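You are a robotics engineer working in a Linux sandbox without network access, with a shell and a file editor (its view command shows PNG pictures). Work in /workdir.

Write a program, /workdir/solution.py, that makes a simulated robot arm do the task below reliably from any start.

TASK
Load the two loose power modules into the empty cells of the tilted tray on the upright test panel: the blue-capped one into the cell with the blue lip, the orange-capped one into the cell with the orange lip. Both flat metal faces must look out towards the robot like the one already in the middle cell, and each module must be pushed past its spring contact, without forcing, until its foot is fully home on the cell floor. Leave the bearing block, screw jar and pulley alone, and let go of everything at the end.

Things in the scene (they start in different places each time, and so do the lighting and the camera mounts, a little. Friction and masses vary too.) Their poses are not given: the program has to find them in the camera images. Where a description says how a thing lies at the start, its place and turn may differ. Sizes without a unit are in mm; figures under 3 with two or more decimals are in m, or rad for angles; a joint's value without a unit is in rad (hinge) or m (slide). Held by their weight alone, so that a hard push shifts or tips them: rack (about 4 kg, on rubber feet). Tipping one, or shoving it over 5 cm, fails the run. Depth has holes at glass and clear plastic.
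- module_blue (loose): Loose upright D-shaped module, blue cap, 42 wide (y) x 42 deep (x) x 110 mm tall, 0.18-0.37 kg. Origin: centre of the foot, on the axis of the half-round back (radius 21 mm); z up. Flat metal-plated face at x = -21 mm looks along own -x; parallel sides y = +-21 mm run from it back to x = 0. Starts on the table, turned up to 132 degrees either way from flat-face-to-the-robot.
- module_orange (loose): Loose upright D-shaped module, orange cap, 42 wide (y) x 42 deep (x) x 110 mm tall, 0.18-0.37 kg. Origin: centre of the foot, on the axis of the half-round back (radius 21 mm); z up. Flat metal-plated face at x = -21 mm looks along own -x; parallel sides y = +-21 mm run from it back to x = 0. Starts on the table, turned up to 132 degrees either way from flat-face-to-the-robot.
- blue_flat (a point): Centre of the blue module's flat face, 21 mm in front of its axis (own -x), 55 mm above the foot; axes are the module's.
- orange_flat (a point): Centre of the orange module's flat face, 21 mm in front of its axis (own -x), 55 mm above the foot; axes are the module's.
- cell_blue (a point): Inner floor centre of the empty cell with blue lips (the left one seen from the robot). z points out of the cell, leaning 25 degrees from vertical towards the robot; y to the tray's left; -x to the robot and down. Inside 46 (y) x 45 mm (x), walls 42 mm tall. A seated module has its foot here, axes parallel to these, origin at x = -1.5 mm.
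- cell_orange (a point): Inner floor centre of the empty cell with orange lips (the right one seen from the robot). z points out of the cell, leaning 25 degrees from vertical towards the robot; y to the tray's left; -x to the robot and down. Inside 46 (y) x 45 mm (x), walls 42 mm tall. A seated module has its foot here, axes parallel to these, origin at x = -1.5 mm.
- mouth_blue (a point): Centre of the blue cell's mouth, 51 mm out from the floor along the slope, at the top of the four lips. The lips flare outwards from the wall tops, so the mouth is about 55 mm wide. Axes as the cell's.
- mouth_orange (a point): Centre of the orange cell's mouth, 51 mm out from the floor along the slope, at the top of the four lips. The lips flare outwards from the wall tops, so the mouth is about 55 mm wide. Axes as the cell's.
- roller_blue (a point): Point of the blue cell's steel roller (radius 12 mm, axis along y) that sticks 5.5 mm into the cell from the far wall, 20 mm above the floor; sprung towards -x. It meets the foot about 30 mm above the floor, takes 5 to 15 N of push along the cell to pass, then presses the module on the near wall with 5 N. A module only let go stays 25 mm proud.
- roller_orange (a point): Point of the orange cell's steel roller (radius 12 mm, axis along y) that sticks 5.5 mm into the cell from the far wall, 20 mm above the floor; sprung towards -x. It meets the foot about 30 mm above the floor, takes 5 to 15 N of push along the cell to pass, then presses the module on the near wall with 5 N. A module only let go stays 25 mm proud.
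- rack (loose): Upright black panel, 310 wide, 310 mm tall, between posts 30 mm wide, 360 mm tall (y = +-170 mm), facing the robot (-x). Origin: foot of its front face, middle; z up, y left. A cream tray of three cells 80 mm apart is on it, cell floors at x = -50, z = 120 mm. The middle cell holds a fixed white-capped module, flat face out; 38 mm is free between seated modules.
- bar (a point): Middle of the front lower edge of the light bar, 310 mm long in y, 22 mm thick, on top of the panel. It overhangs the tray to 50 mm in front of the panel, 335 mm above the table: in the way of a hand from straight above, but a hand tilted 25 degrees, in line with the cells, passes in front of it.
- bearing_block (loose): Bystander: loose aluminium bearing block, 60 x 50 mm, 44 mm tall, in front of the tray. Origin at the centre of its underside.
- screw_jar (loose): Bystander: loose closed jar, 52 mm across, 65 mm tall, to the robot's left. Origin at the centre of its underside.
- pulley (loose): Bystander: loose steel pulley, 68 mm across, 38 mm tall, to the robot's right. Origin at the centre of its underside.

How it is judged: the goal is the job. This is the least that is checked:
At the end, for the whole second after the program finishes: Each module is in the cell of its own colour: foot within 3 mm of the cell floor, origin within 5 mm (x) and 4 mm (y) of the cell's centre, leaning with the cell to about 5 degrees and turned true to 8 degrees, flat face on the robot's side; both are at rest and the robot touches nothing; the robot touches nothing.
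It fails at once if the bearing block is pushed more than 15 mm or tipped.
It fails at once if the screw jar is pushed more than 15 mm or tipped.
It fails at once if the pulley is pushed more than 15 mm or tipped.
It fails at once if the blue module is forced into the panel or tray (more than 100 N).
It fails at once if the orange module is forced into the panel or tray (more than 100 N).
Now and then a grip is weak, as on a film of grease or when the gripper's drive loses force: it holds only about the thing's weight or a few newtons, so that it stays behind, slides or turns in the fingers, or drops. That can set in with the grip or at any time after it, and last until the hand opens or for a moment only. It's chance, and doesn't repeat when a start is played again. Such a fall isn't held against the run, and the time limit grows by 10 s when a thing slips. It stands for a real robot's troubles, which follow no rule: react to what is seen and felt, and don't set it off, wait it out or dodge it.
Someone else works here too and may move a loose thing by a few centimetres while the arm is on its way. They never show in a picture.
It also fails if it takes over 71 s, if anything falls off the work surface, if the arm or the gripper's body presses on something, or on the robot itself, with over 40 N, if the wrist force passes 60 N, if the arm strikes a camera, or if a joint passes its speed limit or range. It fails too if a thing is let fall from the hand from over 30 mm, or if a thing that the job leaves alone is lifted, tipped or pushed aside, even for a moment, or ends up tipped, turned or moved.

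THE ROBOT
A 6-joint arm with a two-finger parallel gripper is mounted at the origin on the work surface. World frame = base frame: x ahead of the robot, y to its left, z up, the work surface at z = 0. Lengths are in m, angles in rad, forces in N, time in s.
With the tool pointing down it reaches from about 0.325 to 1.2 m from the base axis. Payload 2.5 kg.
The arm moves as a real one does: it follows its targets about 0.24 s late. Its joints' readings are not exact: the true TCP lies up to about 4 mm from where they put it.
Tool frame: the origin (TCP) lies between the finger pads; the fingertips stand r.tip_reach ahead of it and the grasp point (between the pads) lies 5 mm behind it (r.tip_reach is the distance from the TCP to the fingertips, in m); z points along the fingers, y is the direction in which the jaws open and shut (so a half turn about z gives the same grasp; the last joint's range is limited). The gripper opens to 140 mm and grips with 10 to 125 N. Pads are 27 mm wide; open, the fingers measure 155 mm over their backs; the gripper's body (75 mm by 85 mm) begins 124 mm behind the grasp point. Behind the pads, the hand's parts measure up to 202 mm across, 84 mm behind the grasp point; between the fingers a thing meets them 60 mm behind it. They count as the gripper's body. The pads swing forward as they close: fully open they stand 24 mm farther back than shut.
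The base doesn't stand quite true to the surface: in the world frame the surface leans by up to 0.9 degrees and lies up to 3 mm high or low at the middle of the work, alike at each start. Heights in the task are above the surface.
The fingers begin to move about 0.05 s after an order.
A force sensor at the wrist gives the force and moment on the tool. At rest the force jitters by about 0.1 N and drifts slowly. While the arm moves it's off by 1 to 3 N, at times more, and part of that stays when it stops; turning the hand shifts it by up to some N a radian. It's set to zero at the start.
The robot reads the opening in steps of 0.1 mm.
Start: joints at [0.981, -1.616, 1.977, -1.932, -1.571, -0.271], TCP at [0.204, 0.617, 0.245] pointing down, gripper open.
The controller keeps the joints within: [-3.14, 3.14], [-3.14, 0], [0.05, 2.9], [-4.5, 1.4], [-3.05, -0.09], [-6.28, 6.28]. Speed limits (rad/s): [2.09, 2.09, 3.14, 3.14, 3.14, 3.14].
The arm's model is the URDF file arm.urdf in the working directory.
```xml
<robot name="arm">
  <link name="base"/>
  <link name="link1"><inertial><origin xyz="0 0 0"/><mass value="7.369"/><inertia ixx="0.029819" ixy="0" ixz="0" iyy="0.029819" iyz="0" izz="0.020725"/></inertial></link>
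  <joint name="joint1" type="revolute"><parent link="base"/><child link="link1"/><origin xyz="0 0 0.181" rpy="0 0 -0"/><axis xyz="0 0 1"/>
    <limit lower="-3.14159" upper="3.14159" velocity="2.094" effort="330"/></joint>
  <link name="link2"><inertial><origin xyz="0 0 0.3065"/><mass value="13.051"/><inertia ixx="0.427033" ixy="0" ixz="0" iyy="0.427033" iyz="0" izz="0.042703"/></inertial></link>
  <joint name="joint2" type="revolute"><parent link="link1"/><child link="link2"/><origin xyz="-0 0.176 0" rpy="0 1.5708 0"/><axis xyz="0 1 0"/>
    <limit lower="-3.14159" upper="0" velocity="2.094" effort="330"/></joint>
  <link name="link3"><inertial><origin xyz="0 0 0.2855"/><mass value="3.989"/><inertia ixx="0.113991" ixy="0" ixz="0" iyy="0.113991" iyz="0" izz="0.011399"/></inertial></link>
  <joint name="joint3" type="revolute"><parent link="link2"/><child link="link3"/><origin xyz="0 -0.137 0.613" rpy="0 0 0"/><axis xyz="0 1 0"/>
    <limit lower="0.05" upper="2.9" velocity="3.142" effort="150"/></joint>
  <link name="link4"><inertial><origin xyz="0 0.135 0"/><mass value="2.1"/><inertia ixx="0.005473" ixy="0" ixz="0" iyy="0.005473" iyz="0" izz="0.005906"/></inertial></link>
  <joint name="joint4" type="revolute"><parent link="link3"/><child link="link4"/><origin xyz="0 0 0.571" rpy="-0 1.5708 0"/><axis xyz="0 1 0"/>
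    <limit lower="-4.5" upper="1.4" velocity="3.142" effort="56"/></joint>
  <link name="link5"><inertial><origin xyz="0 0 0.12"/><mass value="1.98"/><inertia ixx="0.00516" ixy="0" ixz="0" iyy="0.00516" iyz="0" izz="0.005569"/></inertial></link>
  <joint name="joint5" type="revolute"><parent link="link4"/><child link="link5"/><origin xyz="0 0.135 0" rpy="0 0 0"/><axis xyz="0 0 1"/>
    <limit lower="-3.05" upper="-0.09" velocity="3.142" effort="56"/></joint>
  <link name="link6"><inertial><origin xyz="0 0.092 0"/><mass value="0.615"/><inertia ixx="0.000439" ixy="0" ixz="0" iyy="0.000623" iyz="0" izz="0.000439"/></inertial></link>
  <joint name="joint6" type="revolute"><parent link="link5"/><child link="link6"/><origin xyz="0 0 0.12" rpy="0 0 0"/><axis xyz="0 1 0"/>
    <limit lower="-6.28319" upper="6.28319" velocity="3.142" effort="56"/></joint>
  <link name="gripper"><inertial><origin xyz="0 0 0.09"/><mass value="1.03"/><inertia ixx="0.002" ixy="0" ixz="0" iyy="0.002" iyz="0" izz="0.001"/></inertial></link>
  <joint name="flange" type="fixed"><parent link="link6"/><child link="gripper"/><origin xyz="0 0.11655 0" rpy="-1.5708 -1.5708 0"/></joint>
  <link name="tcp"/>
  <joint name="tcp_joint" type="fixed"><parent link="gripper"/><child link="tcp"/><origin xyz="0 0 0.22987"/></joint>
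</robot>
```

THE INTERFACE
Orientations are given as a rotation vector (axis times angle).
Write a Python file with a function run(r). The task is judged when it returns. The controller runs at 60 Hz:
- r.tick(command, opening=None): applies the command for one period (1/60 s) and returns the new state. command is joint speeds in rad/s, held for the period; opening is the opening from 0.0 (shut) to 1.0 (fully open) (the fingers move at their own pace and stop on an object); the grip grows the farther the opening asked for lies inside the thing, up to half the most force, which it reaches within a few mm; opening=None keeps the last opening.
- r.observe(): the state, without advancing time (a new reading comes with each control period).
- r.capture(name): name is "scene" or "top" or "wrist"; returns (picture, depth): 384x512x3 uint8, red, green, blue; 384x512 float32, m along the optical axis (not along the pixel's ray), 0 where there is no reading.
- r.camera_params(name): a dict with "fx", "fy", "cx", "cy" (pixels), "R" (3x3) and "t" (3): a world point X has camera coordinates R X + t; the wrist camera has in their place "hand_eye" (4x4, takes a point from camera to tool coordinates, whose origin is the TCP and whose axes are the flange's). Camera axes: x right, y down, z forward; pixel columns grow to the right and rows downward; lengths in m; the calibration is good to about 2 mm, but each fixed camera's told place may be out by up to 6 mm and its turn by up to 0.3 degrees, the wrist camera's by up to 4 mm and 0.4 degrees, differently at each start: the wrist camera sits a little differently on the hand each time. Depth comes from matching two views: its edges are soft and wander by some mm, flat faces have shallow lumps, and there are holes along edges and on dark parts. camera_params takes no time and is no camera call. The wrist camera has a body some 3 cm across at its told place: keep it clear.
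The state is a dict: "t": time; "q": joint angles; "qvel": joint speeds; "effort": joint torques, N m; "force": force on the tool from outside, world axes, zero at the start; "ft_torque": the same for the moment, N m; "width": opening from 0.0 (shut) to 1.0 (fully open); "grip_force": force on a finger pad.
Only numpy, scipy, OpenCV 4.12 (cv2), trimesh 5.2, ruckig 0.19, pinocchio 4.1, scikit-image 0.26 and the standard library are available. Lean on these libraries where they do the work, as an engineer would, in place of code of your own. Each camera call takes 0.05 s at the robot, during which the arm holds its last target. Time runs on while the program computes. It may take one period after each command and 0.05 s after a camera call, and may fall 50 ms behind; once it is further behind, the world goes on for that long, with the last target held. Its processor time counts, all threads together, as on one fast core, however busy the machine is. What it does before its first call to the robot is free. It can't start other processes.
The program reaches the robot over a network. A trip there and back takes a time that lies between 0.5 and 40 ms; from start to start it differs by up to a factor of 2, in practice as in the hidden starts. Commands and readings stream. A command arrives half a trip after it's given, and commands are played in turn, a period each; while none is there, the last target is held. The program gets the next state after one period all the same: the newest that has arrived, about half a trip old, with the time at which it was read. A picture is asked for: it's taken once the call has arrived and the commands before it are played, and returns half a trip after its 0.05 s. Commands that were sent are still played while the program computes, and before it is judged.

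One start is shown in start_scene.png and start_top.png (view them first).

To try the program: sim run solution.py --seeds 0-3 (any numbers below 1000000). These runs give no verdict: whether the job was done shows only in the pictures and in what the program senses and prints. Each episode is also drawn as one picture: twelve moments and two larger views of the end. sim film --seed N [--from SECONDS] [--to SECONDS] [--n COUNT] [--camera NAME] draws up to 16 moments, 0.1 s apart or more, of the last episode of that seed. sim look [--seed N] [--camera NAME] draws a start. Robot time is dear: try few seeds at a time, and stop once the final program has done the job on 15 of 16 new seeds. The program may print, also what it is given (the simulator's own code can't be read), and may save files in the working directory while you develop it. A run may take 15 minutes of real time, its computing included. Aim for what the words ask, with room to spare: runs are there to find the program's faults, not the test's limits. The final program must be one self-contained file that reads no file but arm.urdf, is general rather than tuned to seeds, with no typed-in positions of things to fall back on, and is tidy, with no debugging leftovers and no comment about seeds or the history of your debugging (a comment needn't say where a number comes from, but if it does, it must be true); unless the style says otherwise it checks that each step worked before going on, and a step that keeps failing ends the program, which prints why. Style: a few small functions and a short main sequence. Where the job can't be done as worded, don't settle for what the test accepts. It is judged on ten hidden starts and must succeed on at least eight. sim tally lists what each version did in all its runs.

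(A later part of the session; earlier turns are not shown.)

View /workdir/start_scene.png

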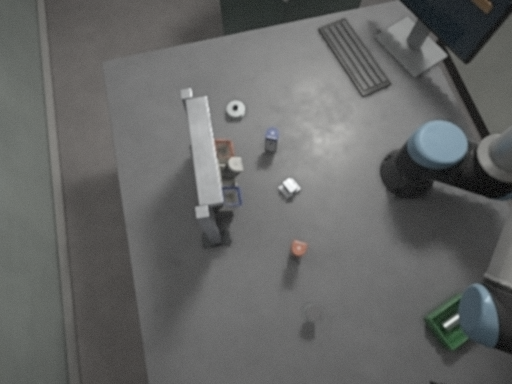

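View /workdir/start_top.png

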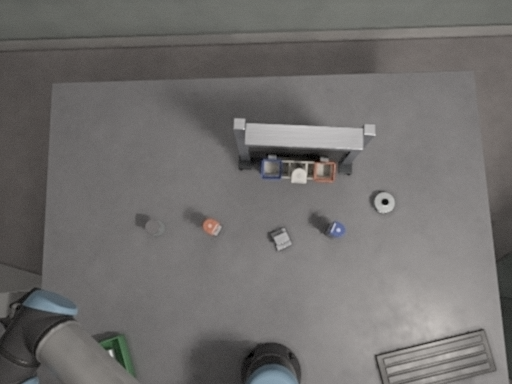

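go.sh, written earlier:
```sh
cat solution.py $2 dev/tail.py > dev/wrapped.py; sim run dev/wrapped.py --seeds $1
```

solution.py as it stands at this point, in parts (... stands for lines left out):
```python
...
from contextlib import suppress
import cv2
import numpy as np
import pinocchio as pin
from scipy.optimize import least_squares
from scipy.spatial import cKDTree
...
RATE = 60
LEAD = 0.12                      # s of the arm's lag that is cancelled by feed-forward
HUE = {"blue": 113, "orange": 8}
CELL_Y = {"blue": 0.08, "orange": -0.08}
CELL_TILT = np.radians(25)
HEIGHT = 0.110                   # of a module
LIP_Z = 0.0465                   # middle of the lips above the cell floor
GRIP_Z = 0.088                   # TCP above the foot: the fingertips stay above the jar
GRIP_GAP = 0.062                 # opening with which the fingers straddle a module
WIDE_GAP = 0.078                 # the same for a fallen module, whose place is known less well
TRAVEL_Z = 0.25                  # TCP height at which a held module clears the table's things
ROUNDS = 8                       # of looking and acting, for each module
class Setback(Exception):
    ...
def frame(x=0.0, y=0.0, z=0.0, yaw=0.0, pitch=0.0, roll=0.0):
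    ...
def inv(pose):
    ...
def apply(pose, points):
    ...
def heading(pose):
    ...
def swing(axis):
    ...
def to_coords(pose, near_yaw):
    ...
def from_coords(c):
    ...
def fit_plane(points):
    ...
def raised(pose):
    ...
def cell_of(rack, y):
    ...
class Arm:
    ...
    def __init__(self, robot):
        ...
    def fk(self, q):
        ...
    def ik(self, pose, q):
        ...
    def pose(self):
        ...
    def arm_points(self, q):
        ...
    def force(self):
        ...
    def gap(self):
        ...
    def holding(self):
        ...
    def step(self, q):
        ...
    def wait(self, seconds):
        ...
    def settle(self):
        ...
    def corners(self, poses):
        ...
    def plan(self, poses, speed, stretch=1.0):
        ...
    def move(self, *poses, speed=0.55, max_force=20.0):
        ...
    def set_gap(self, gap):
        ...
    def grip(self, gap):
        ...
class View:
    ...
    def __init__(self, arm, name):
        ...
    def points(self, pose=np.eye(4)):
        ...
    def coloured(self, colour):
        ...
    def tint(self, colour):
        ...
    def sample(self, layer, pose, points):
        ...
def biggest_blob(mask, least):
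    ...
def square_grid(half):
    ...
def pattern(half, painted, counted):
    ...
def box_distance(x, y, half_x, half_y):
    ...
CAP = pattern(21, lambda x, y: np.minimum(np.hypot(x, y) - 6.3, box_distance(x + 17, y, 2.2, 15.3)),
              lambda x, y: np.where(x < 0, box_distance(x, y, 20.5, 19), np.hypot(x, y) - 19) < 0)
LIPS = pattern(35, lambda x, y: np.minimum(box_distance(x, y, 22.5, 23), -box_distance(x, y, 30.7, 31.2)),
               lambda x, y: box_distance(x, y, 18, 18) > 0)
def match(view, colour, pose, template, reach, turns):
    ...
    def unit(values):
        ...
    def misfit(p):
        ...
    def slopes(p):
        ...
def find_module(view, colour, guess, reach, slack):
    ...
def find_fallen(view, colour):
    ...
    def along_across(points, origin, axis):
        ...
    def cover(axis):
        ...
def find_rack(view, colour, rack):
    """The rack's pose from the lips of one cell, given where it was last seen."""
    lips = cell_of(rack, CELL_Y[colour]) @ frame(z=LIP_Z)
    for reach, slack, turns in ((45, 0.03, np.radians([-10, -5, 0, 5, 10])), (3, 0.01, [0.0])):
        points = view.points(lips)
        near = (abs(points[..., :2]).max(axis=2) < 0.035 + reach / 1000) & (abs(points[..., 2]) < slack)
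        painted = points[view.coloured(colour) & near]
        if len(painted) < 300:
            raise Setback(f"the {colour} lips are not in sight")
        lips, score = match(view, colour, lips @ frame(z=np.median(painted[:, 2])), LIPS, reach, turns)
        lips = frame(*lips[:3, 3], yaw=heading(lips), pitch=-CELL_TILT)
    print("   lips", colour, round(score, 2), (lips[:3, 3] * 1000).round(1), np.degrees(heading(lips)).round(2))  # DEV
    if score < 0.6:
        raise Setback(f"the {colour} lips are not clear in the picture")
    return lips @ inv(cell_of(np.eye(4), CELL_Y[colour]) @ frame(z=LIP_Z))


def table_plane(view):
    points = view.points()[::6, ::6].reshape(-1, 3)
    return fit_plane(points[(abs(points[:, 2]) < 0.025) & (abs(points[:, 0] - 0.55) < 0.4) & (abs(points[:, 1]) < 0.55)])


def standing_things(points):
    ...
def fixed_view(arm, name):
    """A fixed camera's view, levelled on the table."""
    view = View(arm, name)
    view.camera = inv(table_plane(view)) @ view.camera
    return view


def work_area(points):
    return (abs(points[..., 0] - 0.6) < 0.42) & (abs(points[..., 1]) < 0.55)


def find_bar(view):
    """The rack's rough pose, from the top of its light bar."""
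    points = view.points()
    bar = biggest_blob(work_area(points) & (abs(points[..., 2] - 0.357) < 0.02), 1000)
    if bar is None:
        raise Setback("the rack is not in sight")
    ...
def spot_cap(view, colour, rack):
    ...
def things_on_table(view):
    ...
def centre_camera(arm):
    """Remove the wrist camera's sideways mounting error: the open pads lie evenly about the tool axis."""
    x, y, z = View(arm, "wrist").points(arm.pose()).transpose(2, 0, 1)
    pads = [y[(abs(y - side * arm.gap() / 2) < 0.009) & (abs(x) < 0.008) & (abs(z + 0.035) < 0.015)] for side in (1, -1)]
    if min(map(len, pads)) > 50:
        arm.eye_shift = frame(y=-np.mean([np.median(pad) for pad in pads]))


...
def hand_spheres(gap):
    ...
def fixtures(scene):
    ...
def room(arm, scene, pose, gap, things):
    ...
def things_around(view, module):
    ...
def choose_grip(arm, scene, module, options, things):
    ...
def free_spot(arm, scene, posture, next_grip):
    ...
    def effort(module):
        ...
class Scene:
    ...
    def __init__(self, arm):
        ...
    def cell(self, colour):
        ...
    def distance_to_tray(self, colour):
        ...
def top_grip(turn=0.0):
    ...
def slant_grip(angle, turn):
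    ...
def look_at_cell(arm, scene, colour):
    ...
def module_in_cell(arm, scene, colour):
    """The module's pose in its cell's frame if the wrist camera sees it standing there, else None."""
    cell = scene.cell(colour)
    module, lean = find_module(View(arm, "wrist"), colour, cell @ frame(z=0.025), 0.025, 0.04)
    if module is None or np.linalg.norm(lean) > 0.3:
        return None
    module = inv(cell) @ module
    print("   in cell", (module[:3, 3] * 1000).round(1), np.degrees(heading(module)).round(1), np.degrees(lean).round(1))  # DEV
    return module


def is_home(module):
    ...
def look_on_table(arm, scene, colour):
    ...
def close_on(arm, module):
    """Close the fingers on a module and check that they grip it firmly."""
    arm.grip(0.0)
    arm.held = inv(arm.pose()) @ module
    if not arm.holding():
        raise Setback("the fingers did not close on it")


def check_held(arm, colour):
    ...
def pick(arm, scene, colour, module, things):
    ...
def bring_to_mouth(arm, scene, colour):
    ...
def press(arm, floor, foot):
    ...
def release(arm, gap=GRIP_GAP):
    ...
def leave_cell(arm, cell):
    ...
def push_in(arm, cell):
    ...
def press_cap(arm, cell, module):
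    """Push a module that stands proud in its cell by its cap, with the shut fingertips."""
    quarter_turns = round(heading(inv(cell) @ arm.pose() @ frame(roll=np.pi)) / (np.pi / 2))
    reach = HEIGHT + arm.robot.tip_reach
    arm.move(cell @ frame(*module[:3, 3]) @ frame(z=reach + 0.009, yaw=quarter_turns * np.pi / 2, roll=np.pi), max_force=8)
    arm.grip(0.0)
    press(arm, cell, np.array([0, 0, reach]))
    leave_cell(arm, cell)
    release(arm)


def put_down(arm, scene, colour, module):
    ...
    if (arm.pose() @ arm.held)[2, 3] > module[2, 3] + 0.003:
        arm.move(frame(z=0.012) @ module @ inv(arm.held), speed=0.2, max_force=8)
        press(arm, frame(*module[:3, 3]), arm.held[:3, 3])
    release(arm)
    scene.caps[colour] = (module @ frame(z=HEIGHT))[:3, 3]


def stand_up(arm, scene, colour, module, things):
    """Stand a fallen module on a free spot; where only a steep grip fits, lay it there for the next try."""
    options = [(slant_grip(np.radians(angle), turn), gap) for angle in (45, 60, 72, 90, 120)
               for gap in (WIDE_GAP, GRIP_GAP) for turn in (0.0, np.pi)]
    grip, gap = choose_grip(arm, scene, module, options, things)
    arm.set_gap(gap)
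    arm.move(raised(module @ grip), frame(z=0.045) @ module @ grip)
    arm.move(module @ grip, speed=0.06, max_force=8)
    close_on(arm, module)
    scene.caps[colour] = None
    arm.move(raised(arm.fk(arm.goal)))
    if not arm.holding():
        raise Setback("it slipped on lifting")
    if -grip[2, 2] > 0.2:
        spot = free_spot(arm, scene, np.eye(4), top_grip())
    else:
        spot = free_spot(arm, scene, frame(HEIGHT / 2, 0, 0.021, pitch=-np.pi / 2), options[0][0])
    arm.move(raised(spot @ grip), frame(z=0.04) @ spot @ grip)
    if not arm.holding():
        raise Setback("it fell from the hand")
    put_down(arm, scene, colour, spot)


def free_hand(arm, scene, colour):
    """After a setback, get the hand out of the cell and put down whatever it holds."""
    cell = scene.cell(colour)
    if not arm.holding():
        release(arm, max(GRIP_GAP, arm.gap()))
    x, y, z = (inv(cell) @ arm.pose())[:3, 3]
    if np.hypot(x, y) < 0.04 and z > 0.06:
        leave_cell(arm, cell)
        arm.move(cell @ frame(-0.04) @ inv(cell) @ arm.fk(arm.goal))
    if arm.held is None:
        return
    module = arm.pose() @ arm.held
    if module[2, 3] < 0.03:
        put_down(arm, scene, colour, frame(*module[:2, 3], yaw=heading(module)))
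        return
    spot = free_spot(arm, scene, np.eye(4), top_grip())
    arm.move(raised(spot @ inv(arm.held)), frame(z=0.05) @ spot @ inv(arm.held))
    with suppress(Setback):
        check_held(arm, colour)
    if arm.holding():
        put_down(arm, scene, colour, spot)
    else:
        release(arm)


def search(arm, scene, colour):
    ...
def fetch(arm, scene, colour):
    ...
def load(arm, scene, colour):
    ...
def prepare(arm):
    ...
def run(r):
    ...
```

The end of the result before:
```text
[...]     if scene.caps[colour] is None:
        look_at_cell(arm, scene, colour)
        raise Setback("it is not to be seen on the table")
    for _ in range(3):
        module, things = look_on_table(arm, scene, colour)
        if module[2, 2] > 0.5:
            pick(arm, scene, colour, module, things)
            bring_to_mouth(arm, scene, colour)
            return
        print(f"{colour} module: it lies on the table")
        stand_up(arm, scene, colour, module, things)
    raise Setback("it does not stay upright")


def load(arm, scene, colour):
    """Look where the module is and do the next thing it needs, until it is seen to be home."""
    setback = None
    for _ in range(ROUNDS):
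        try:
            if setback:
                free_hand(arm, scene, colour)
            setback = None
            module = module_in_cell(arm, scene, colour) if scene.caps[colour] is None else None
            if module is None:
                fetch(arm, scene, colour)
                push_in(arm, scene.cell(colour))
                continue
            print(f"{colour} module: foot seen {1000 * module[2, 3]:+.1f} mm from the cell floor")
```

```bash
cd /workdir; python3 - <<'E'
s=open('solution.py').read()
def rep(a,b):
    global s
    assert s.count(a)==1,a
    s=s.replace(a,b)
rep('''def stand_up(''','''def lift_fallen(arm, rack):
    """Lift the held, lying module, first drawing it out from under the tray if it reaches there."""
    ends = apply(inv(rack) @ arm.pose() @ arm.held, np.array([[0, 0, 0], [0, 0, HEIGHT]]))
    under = max(0.0, ends[:, 0].max() + 0.13) if abs(ends[:, 1]).min() < 0.14 else 0.0
    up = frame(z=0.05) @ arm.fk(arm.goal)
    out = rack @ frame(-under) @ inv(rack) @ up
    arm.move(up, out, raised(out))
    if not arm.holding():
        raise Setback("it slipped on lifting")


def stand_up(''')
rep('''    arm.move(raised(arm.fk(arm.goal)))
    if not arm.holding():
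        raise Setback("it slipped on lifting")
    if -grip[2, 2] > 0.2:
''','''    lift_fallen(arm, scene.rack)
    if -grip[2, 2] > 0.2:
''')
rep('''        put_down(arm, scene, colour, frame(*module[:2, 3], yaw=heading(module)))
''','''        upright = module[2, 2] > 0.5
        put_down(arm, scene, colour, frame(*module[:2, 3], yaw=heading(module)) if upright else module)
''')
rep("((45, 0.03,","((55, 0.03,")
rep('''check that they grip it firmly''','''check that it is between them''')
rep('''    pads = [y[(abs(y - side * arm.gap() / 2) < 0.009) & (abs(x) < 0.008) & (abs(z + 0.035) < 0.015)] for side in (1, -1)]
''','''    band = y[(abs(x) < 0.008) & (abs(z + 0.035) < 0.015)]
    pads = [band[abs(band - side * arm.gap() / 2) < 0.009] for side in (1, -1)]
''')
rep('''    return fit_plane(points[(abs(points[:, 2]) < 0.025) & (abs(points[:, 0] - 0.55) < 0.4) & (abs(points[:, 1]) < 0.55)])
''','''    return fit_plane(points[work_area(points) & (abs(points[:, 2]) < 0.025)])
''')
wa='''def work_area(points):
    return (abs(points[..., 0] - 0.6) < 0.42) & (abs(points[..., 1]) < 0.55)


'''
rep(wa,'');rep('def table_plane',wa+'def table_plane')
rep('''    arm.move(cell @ frame(*module[:3, 3]) @ frame(z=reach + 0.009, yaw=quarter_turns * np.pi / 2, roll=np.pi), max_force=8)
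''','''    above = frame(z=reach + 0.009, yaw=quarter_turns * np.pi / 2, roll=np.pi)
    arm.move(cell @ frame(*module[:3, 3]) @ above, max_force=8)
''')
open('dev/solution_dev.py','w').write(s)
s=''.join(l for l in s.splitlines(True) if '# DEV' not in l)
rep('''    module = inv(cell) @ module
    return module
''','''    return inv(cell) @ module
''')
open('solution.py','w').write(s)
E
sed -i 's/^cat solution.py/cat dev\/solution_dev.py/' dev/go.sh
python3 dev/plan.py | awk '{print $4,$5,$6}' | cut -c1-8 | sort | uniq -c | sort -rn | head; sed -n 1,215p solution.py; tail -32 solution.py; sim run solution.py --seeds 100-103
```

```text
     14 b90 b45 
      8 b45 t=13
      4 b72 t=14
      4 b45 t=12
      3 b60 t=13
      3 b120 b45
      3 FAIL the
      2 b72 t=15
      2 b72 t=13
      2 b72 t=12
"""Load the blue and the orange power module into their cells of the tilted tray.

The top camera gives the rough layout, the wrist camera every pose that has to be
exact, and the wrist force steers the push into the cell. Poses are 4x4 matrices in
the table's frame; lengths are in m.
"""
from contextlib import suppress

import cv2
import numpy as np
import pinocchio as pin
from scipy.optimize import least_squares
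from scipy.spatial import cKDTree

cv2.setNumThreads(1)

RATE = 60
LEAD = 0.12                      # s of the arm's lag that is cancelled by feed-forward
HUE = {"blue": 113, "orange": 8}
CELL_Y = {"blue": 0.08, "orange": -0.08}
CELL_TILT = np.radians(25)
HEIGHT = 0.110                   # of a module
LIP_Z = 0.0465                   # middle of the lips above the cell floor
GRIP_Z = 0.088                   # TCP above the foot: the fingertips stay above the jar
GRIP_GAP = 0.062                 # opening with which the fingers straddle a module
WIDE_GAP = 0.078                 # the same for a fallen module, whose place is known less well
TRAVEL_Z = 0.25                  # TCP height at which a held module clears the table's things
ROUNDS = 8                       # of looking and acting, for each module


class Setback(Exception):
    """A step did not work; the module's state has to be looked at again."""


# ---------------------------------------------------------------- geometry

def frame(x=0.0, y=0.0, z=0.0, yaw=0.0, pitch=0.0, roll=0.0):
    return pin.SE3(pin.rpy.rpyToMatrix(roll, pitch, yaw), np.array([x, y, z], float)).homogeneous


def inv(pose):
    return np.linalg.inv(pose)


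def apply(pose, points):
    return points @ pose[:3, :3].T + pose[:3, 3]


def heading(pose):
    return np.arctan2(-pose[0, 1], pose[1, 1])


def swing(axis):
    """Rotation vector of the shortest turn that takes z to the axis."""
    normal = np.array([-axis[1], axis[0], 0.0])
    return normal * np.arctan2(np.linalg.norm(normal), axis[2]) / (np.linalg.norm(normal) + 1e-12)


def to_coords(pose, near_yaw):
    """Tool pose as position, lean and yaw; the yaw is the one nearest near_yaw that spares the wrist's range."""
    lean = swing(-pose[:3, 2])
    upright = pin.exp3(-lean) @ pose[:3, :3]
    yaws = np.arctan2(upright[1, 0], upright[0, 0]) + np.array([-2, 0, 2]) * np.pi
    return np.r_[pose[:3, 3], lean[:2], min(yaws[abs(yaws) < 4.3], key=lambda yaw: abs(yaw - near_yaw))]


def from_coords(c):
    turn = pin.exp3(np.array([c[3], c[4], 0.0])) @ pin.rpy.rpyToMatrix(np.pi, 0.0, c[5])
    return pin.SE3(turn, c[:3].copy()).homogeneous


def fit_plane(points):
    """Frame whose xy plane fits the points; its origin is on the z axis."""
    design = np.c_[points[:, :2], np.ones(len(points))]
    keep = np.ones(len(points), bool)
    for _ in range(4):
        a, b, c = np.linalg.lstsq(design[keep], points[keep, 2], rcond=None)[0]
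        error = abs(design @ [a, b, c] - points[:, 2])
        keep = error <= 3 * np.median(error)
    return frame(z=c, pitch=-np.arctan(a), roll=np.arctan(b))


def raised(pose):
    return frame(z=max(0.0, TRAVEL_Z - pose[2, 3])) @ pose


def cell_of(rack, y):
    return rack @ frame(-0.05, y, 0.12, pitch=-CELL_TILT)


# ---------------------------------------------------------------- the arm

class Arm:
    """Cartesian motion, gripper and force sensing on top of the joint-speed interface."""

    def __init__(self, robot):
        self.model = pin.buildModelFromUrdf("arm.urdf")
        self.data = self.model.createData()
        self.tcp = self.model.getFrameId("tcp")
        self.lower = np.array([-3.1, -3.1, 0.1, -4.45, -2.6, -6.2])   # joint 5: keeps the camera off the forearm
        self.upper = np.array([3.1, -0.05, 2.85, 1.35, -0.25, 6.2])
        self.robot = robot
        self.state = robot.observe()
        self.goal = self.state["q"].copy()       # where the arm should be
        self.sent = self.goal.copy()             # the controller's target
        self.opening = 1.0
        self.held = None                         # pose of the held module in the tool frame
        self.base = np.eye(4)                    # the base in the table's frame
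        self.eye_shift = np.eye(4)               # correction to the told hand-eye pose

    def fk(self, q):
        pin.framesForwardKinematics(self.model, self.data, q)
        return self.base @ self.data.oMf[self.tcp].homogeneous

    def ik(self, pose, q):
        for _ in range(40):
            now = self.fk(q)
            error = np.r_[pose[:3, 3] - now[:3, 3], pin.log3(pose[:3, :3] @ now[:3, :3].T)]
            if abs(error).max() < 1e-6:
                if np.all(q > self.lower) and np.all(q < self.upper):
                    return q
                break
            jacobian = pin.computeFrameJacobian(self.model, self.data, q, self.tcp, pin.LOCAL_WORLD_ALIGNED)
            step = np.linalg.solve(jacobian, (error.reshape(2, 3) @ self.base[:3, :3]).ravel())
            q = q + step * min(1.0, 0.4 / abs(step).max())
        raise Setback("a pose is out of reach")

    def pose(self):
        return self.fk(self.state["q"])

    def arm_points(self, q):
        """Points along the outer forearm and in the three wrist housings."""
        pin.forwardKinematics(self.model, self.data, q)
        elbow, *wrist = (self.data.oMi[joint].translation for joint in (3, 4, 5, 6))
        return apply(self.base, np.vstack([np.linspace(elbow, wrist[0], 8)[4:], wrist[1:]]))

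    def force(self):
        return self.base[:3, :3] @ self.state["force"]

    def gap(self):
        return 0.14 * self.state["width"]

    def holding(self):
        return self.opening == 0 and 0.034 < self.gap() < 0.055

    def step(self, q):
        limit = 0.92 * self.model.velocityLimit
        speed = np.clip((q + LEAD * RATE * (q - self.goal) - self.sent) * RATE, -limit, limit)
        self.goal, self.sent = q, self.sent + speed / RATE
        self.state = self.robot.tick(speed, self.opening)

    def wait(self, seconds):
        """Hold still; returns the mean force."""
        forces = []
        for _ in range(round(seconds * RATE)):
            self.step(self.goal)
            forces.append(self.force())
        return np.mean(forces, axis=0)

    def settle(self):
        for _ in range(RATE):
            self.step(self.goal)
            if abs(self.state["q"] - self.goal).max() < 4e-4:
                break

    def corners(self, poses):
        """Coordinates of the present pose and of those to follow."""
        corners = [to_coords(self.fk(self.goal), self.goal[0] - self.goal[5])]
        for pose in poses:
            corners.append(to_coords(pose, corners[-1][5]))
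        return np.array(corners)

    def plan(self, poses, speed, stretch=1.0):
        """Joint path along straight minimum-jerk legs whose ends overlap to round the corners."""
        corners = self.corners(poses)
        legs = np.diff(corners, axis=0)
        length, angle = np.linalg.norm(legs[:, :3], axis=1), np.linalg.norm(legs[:, 3:], axis=1)
        spans = stretch * np.max([1.9 * length / speed, np.sqrt(3.2 * length), 0.78 * angle,
                                  np.sqrt(0.8 * angle), np.full(len(legs), 0.15)], axis=0)
        starts = np.r_[0, np.cumsum(spans[:-1] - 0.4 * np.minimum(spans[:-1], spans[1:]))]
        times = np.arange(1, (starts[-1] + spans[-1]) * RATE + 1) / RATE
        u = np.clip((times[:, None] - starts) / spans, 0, 1)
        path = [self.goal]
        for coords in corners[0] + u**3 * (10 - 15 * u + 6 * u**2) @ legs:
            path.append(self.ik(from_coords(coords), path[-1]))
        load = (abs(np.diff(path, axis=0)) * RATE / self.model.velocityLimit).max()
        return path[1:] if load < 0.8 else self.plan(poses, speed, stretch * load / 0.77)

    def move(self, *poses, speed=0.55, max_force=20.0):
        """Pass near the poses and stop at the last; backs off from anything it meets."""
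        path, start_force = [self.goal] + self.plan(poses, speed), self.force()
        for i, q in enumerate(path):
            self.step(q)
            if np.linalg.norm(self.force() - start_force) > max_force:
                self.goal = path[max(0, i - RATE // 3)]
                self.settle()
                raise Setback("the hand met something on its way")
        self.settle()

    def set_gap(self, gap):
        self.opening = gap / 0.14

    def grip(self, gap):
        """Drive the fingers to the gap, wait until they stop, and return the gap reached."""
        self.set_gap(gap)
        self.wait(0.2)
        for _ in range(20):
            before = self.gap()
            self.wait(0.1)
            if abs(self.gap() - before) < 3e-4:
                break
        return self.gap()


# ---------------------------------------------------------------- vision
                continue
            print(f"{colour} module: foot seen {1000 * module[2, 3]:+.1f} mm from the cell floor")
            if is_home(module):
                return
            press_cap(arm, scene.cell(colour), module)
        except Setback as reason:
            setback = str(reason)
            print(f"{colour} module: {setback}")
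    raise Setback(f"the {colour} module is not home after {ROUNDS} rounds ({setback or 'it does not seat'})")


def prepare(arm):
    """Survey the work place, then fix the table's plane and the rack's pose as the wrist camera sees them."""
    centre_camera(arm)
    scene = Scene(arm)
    view = look_at_cell(arm, scene, "blue")
    arm.base = inv(table_plane(view))
    view.camera = arm.base @ view.camera
    scene.rack = find_rack(view, "blue", scene.rack)
    return scene


def run(r):
    arm = Arm(r)
    try:
        scene = prepare(arm)
        for colour in sorted(HUE, key=scene.distance_to_tray):
            load(arm, scene, colour)
            scene.loaded.append(colour)
        print("Both modules are home.")
    except Setback as setback:
        print(f"Stopped: {setback}.")
seed 100: ran (35.08 s, 1.02 s of it while the program computed)
  peaks (forces smoothed over 0.04 s; joint_speed as a share of its limit): {'wrist_N': 16.77, 'joint_speed': 0.76}
  printed:
    orange module: foot seen -0.2 mm from the cell floor
    blue module: foot seen -0.5 mm from the cell floor
    Both modules are home.
seed 101: ran (39.08 s, 1.21 s of it while the program computed)
  peaks (forces smoothed over 0.04 s; joint_speed as a share of its limit): {'wrist_N': 18.44, 'joint_speed': 0.6}
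  printed:
    blue module: foot seen -0.7 mm from the cell floor
    orange module: the grip is weak
    orange module: foot seen -0.7 mm from the cell floor
    Both modules are home.
seed 102: ran (35.2 s, 1.08 s of it while the program computed)
  peaks (forces smoothed over 0.04 s; joint_speed as a share of its limit): {'wrist_N': 19.04, 'joint_speed': 0.59}; upsets: ['module_blue was moved 26 mm at 4.4 s']
  printed:
    blue module: it has been moved
    blue module: foot seen -1.2 mm from the cell floor
    orange module: foot seen -0.7 mm from the cell floor
    Both modules are home.
seed 103: ran (32.34 s, 1.03 s of it while the program computed)
  peaks (forces smoothed over 0.04 s; joint_speed as a share of its limit): {'wrist_N': 17.98, 'joint_speed': 0.74}; upsets: ['module_blue was moved 18 mm at 3.8 s']
  printed:
    blue module: foot seen -0.2 mm from the cell floor
    orange module: foot seen +0.5 mm from the cell floor
    Both modules are home.
seed 100 drawn, picture: /workdir/pics/film_23_100.png
seed 101 drawn, picture: /workdir/pics/film_23_101.png
seed 102 drawn, picture: /workdir/pics/film_23_102.png
seed 103 drawn, picture: /workdir/pics/film_23_103.png
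4 run
```

View /workdir/pics/film_23_101.png

```bash
cd /workdir; sim run solution.py --seeds 104-107; sim run solution.py --seeds 108-111
```

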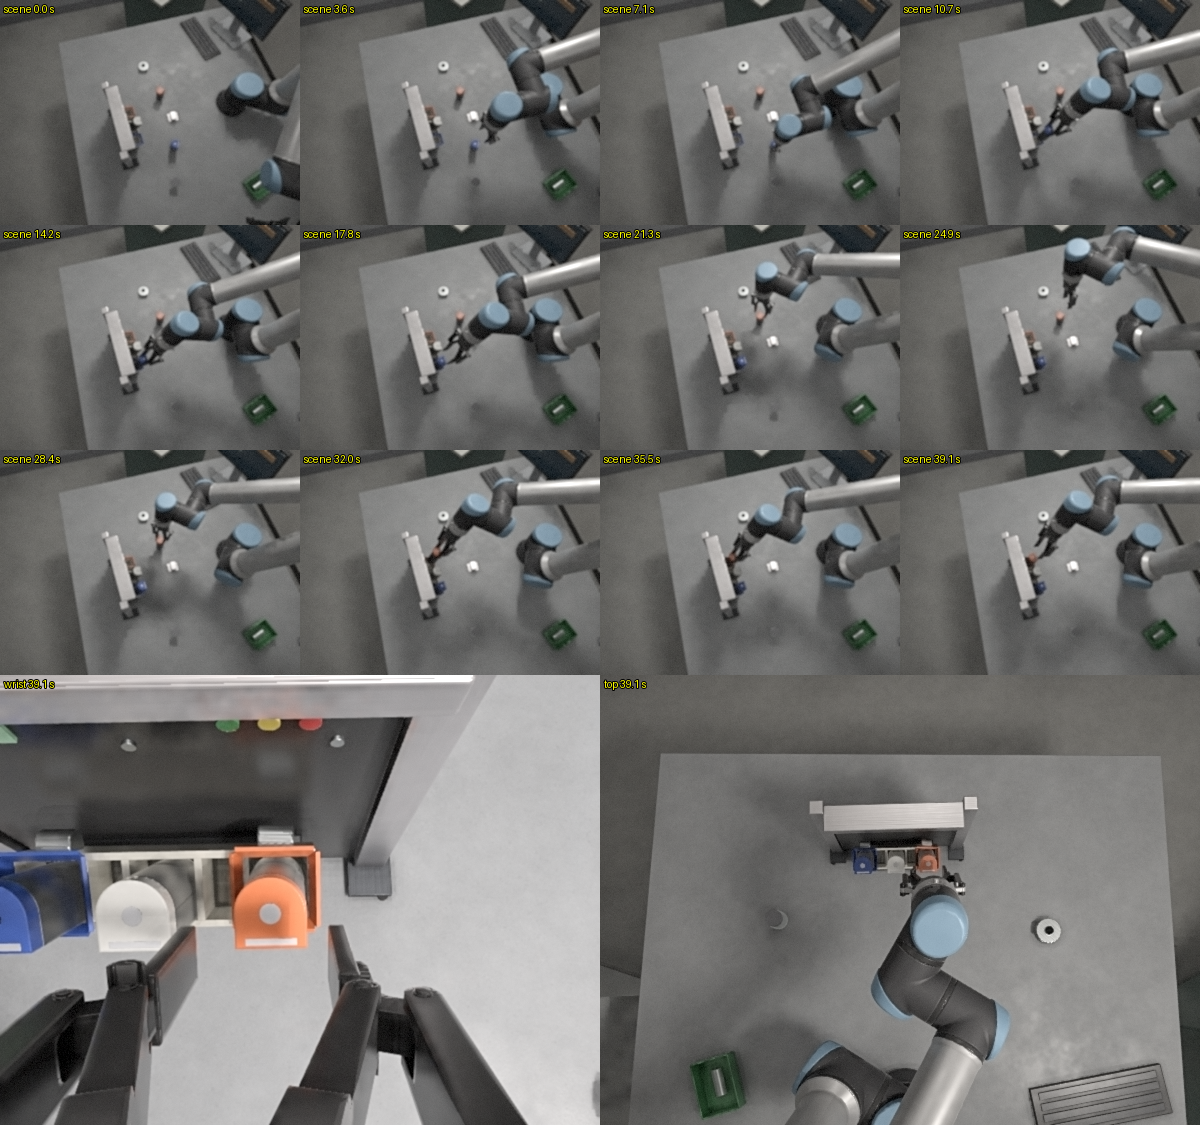

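```text
seed 104: ran (31.78 s, 1.05 s of it while the program computed)
  peaks (forces smoothed over 0.04 s; joint_speed as a share of its limit): {'wrist_N': 18.89, 'joint_speed': 0.65}
  printed:
    blue module: foot seen -0.9 mm from the cell floor
    orange module: foot seen -0.2 mm from the cell floor
    Both modules are home.
seed 105: ran (34.79 s, 1.12 s of it while the program computed)
  peaks (forces smoothed over 0.04 s; joint_speed as a share of its limit): {'wrist_N': 18.01, 'joint_speed': 0.74}; upsets: ['module_blue was moved 29 mm at 4.5 s']
  printed:
    blue module: it has been moved
    blue module: foot seen -0.8 mm from the cell floor
    orange module: foot seen -0.2 mm from the cell floor
    Both modules are home.
seed 106: ran (41.09 s, 1.22 s of it while the program computed)
  peaks (forces smoothed over 0.04 s; joint_speed as a share of its limit): {'wrist_N': 18.3, 'joint_speed': 0.76}
  printed:
    orange module: the grip is weak
    orange module: foot seen -0.5 mm from the cell floor
    blue module: foot seen -0.4 mm from the cell floor
    Both modules are home.
seed 107: ran (35.99 s, 0.99 s of it while the program computed)
  peaks (forces smoothed over 0.04 s; joint_speed as a share of its limit): {'wrist_N': 17.19, 'joint_speed': 0.75}
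  printed:
    blue module: foot seen -0.3 mm from the cell floor
    orange module: foot seen -0.0 mm from the cell floor
    Both modules are home.
seed 104 drawn, picture: /workdir/pics/film_27_104.png
seed 105 drawn, picture: /workdir/pics/film_27_105.png
seed 106 drawn, picture: /workdir/pics/film_27_106.png
seed 107 drawn, picture: /workdir/pics/film_27_107.png
4 run
seed 108: ran (53.49 s, 1.64 s of it while the program computed)
  peaks (forces smoothed over 0.04 s; joint_speed as a share of its limit): {'wrist_N': 19.1, 'joint_speed': 0.77}; upsets: ['module_blue was moved 27 mm at 36.6 s']
  printed:
    orange module: it is turning in the fingers
    orange module: the grip is weak
    orange module: foot seen -0.6 mm from the cell floor
    blue module: foot seen -0.7 mm from the cell floor
    Both modules are home.
seed 109: ran (31.04 s, 1.04 s of it while the program computed)
  peaks (forces smoothed over 0.04 s; joint_speed as a share of its limit): {'wrist_N': 19.11, 'joint_speed': 0.72}
  printed:
    orange module: foot seen -0.0 mm from the cell floor
    blue module: foot seen +0.1 mm from the cell floor
    Both modules are home.
seed 110: ran (33.43 s, 1.03 s of it while the program computed)
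  peaks (forces smoothed over 0.04 s; joint_speed as a share of its limit): {'wrist_N': 19.48, 'joint_speed': 0.75}
  printed:
    blue module: foot seen -0.8 mm from the cell floor
    orange module: foot seen -0.1 mm from the cell floor
    Both modules are home.
seed 111: ran (41.01 s, 1.25 s of it while the program computed)
  peaks (forces smoothed over 0.04 s; joint_speed as a share of its limit): {'wrist_N': 16.09, 'joint_speed': 0.77}
  printed:
    blue module: foot seen -0.6 mm from the cell floor
    orange module: the grip is weak
    orange module: foot seen +0.0 mm from the cell floor
    Both modules are home.
seed 108 drawn, picture: /workdir/pics/film_31_108.png
seed 109 drawn, picture: /workdir/pics/film_31_109.png
seed 110 drawn, picture: /workdir/pics/film_31_110.png
seed 111 drawn, picture: /workdir/pics/film_31_111.png
4 run
```

```bash
cd /workdir; sim run solution.py --seeds 112-115; python3 - <<'E'
import cv2,glob,numpy as np
ims=[]
for s in range(100,116):
    f=cv2.imread(glob.glob(f'pics/film_*_{s}.png')[0])
    a=np.hstack([cv2.resize(f[675:,:600],(300,225)),cv2.resize(f[:225,:300][30:215,60:230],(207,225)),cv2.resize(f[450:675,900:][30:215,60:230],(207,225))])
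    cv2.putText(a,str(s),(5,215),0,.7,(0,255,255),2);ims.append(a)
ims+= [0*ims[0]]*2
cv2.imwrite('dev/a.png',np.vstack([np.hstack(ims[i:i+3]) for i in range(0,18,3)]))
E
sim tally; grep -n -i -E 'DEV|seed|TRACE|debug' solution.py; wc -l solution.py
```

View /workdir/dev/a.png

```text
seed 112: ran (32.75 s, 1.02 s of it while the program computed)
  peaks (forces smoothed over 0.04 s; joint_speed as a share of its limit): {'wrist_N': 20.05, 'joint_speed': 0.76}
  printed:
    orange module: foot seen -0.3 mm from the cell floor
    blue module: foot seen -0.3 mm from the cell floor
    Both modules are home.
seed 113: ran (33.42 s, 1.07 s of it while the program computed)
  peaks (forces smoothed over 0.04 s; joint_speed as a share of its limit): {'wrist_N': 18.36, 'joint_speed': 0.75}
  printed:
    orange module: foot seen -0.2 mm from the cell floor
    blue module: foot seen -0.5 mm from the cell floor
    Both modules are home.
seed 114: ran (34.68 s, 1.02 s of it while the program computed)
  peaks (forces smoothed over 0.04 s; joint_speed as a share of its limit): {'wrist_N': 19.15, 'joint_speed': 0.77}
  printed:
    blue module: foot seen -1.0 mm from the cell floor
    orange module: foot seen -0.5 mm from the cell floor
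    Both modules are home.
seed 115: ran (33.69 s, 1.0 s of it while the program computed)
  peaks (forces smoothed over 0.04 s; joint_speed as a share of its limit): {'wrist_N': 19.52, 'joint_speed': 0.75}
  printed:
    blue module: foot seen -1.2 mm from the cell floor
    orange module: foot seen -0.6 mm from the cell floor
    Both modules are home.
seed 112 drawn, picture: /workdir/pics/film_35_112.png
seed 113 drawn, picture: /workdir/pics/film_35_113.png
seed 114 drawn, picture: /workdir/pics/film_35_114.png
seed 115 drawn, picture: /workdir/pics/film_35_115.png
4 run
version 1, dev/grab.py: 4 runs, on seeds 0-3; peak wrist force 0 N, highest fall 0 mm, largest shift of a thing to be left alone 0 mm
version 2, dev/grab2.py: 2 runs, on seeds 0-1; peak wrist force 1 N, highest fall 0 mm, largest shift of a thing to be left alone 0 mm
version 3, dev/wrapped.py: 2 runs, on seeds 0-1; peak wrist force 29 N, highest fall 0 mm, largest shift of a thing to be left alone 0 mm
version 4, dev/wrapped.py: 4 runs, on seeds 2-5; peak wrist force 18 N, highest fall 0 mm, largest shift of a thing to be left alone 0 mm
version 5, dev/wrapped.py: 1 runs, on seeds 4; peak wrist force 17 N, highest fall 5 mm, largest shift of a thing to be left alone 0 mm
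version 6, dev/wrapped.py: 1 runs, on seeds 5; peak wrist force 26 N, highest fall 7 mm, largest shift of a thing to be left alone 0 mm
version 7, dev/wrapped.py: 1 runs, on seeds 6; peak wrist force 19 N, highest fall 2 mm, largest shift of a thing to be left alone 0 mm
version 8, dev/wrapped.py: 1 runs, on seeds 4; peak wrist force 20 N, highest fall 3 mm, largest shift of a thing to be left alone 0 mm
version 9, dev/wrapped.py: 1 runs, on seeds 5; peak wrist force 26 N, highest fall 11 mm, largest shift of a thing to be left alone 0 mm
version 10, dev/wrapped.py: 1 runs, on seeds 4; peak wrist force 17 N, highest fall 0 mm, largest shift of a thing to be left alone 0 mm
version 11, dev/wrapped.py: 1 runs, on seeds 7; peak wrist force 20 N, highest fall 0 mm, largest shift of a thing to be left alone 0 mm
version 12, solution.py as it stands: 16 runs, on seeds 100-115; peak wrist force 20 N, highest fall 0 mm, largest shift of a thing to be left alone 0 mm
841 solution.py
```

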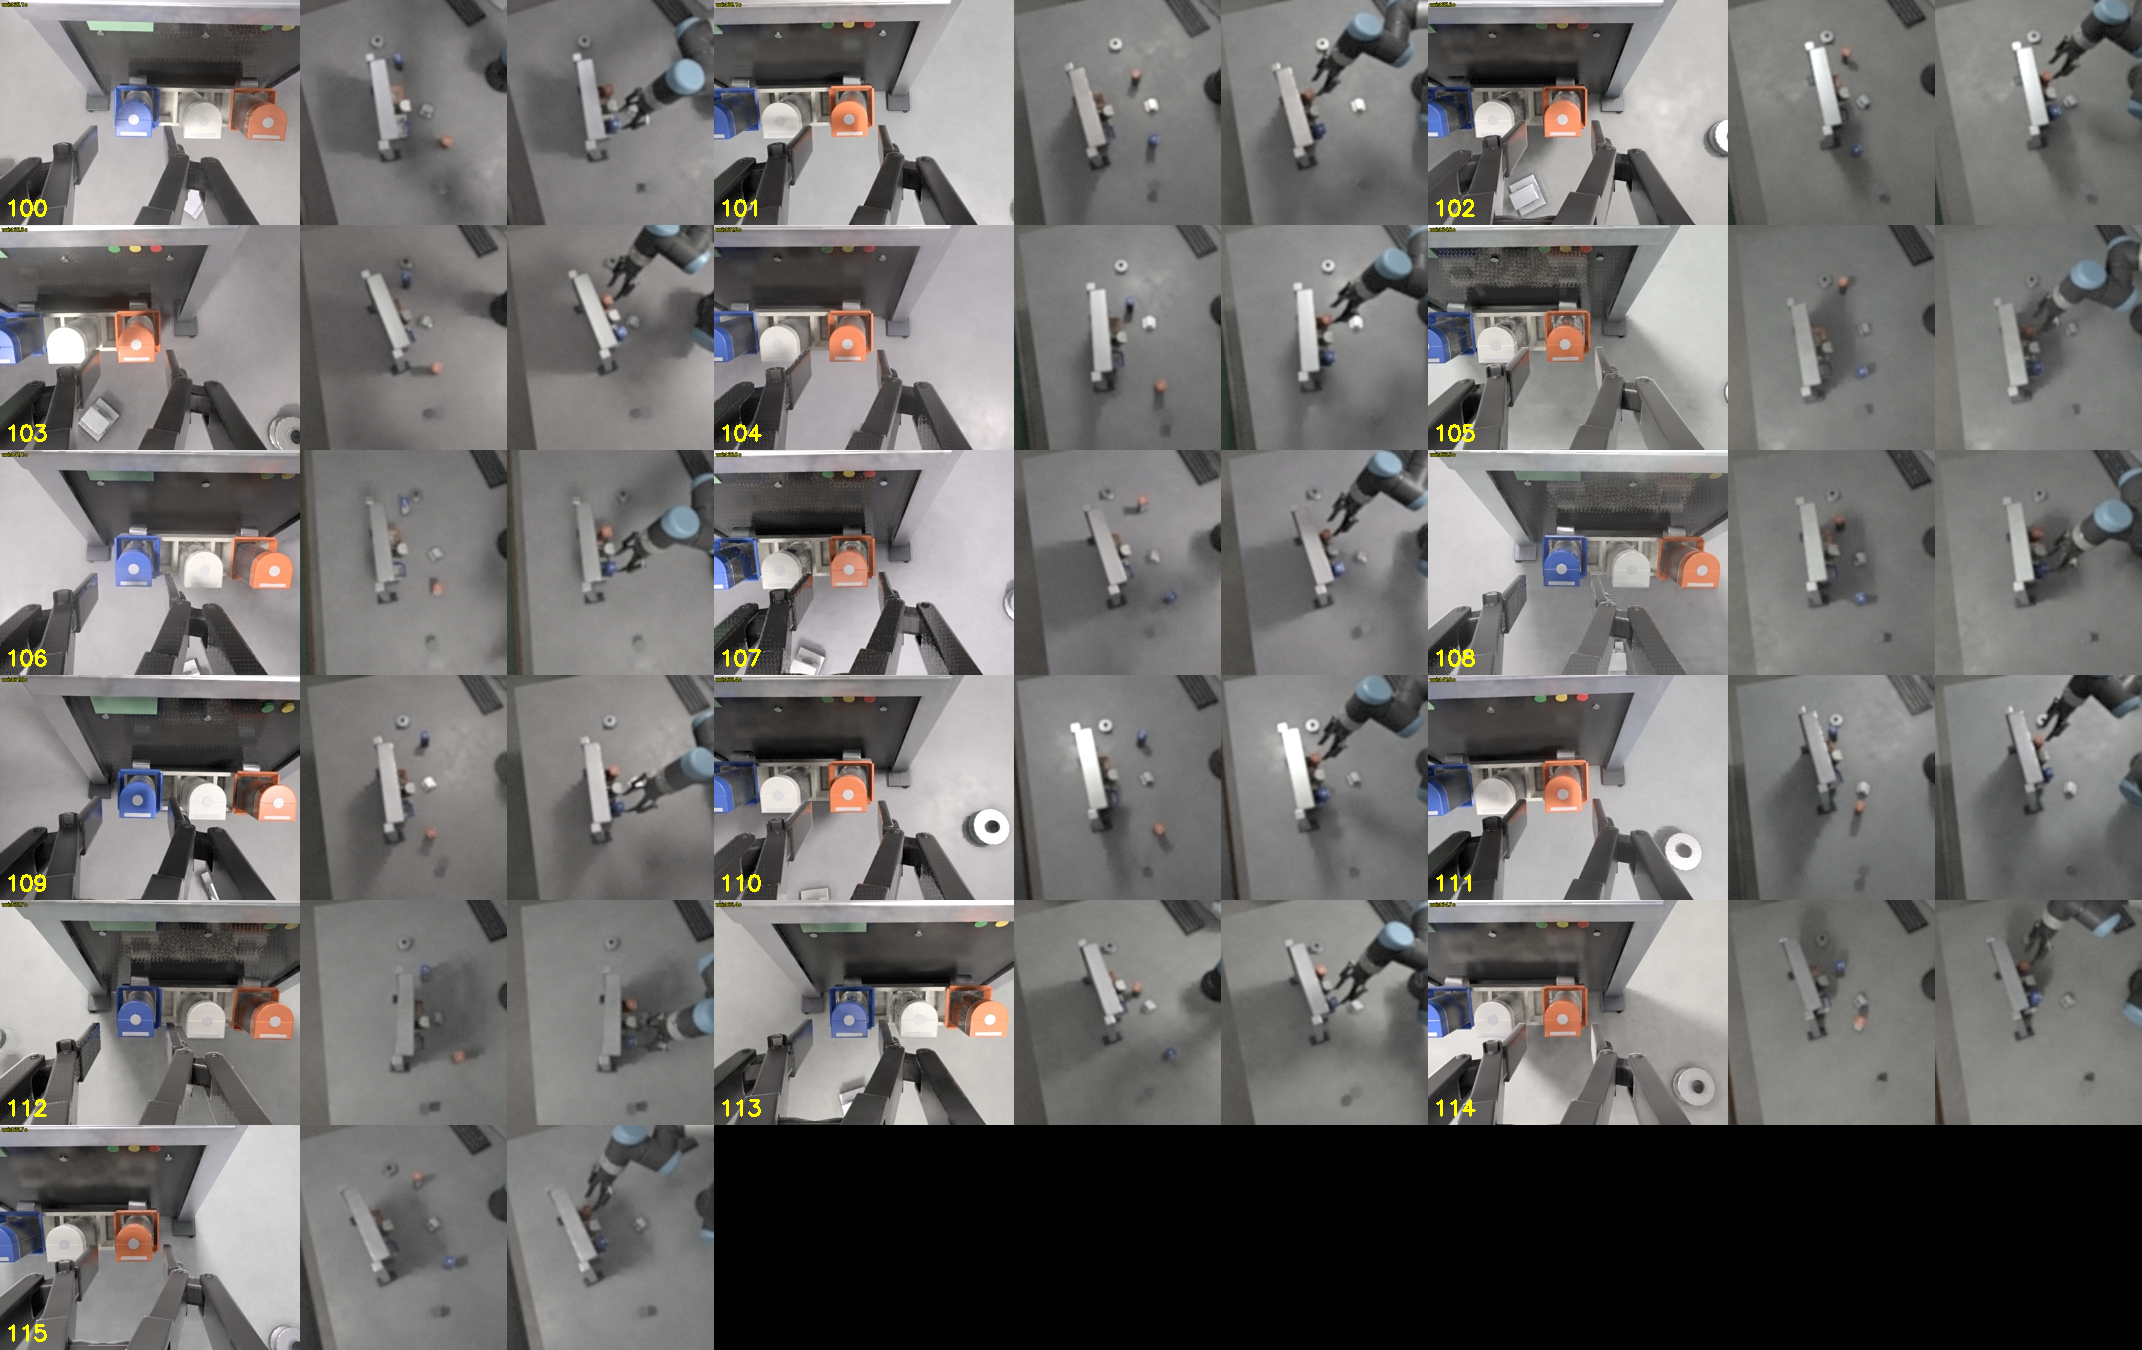

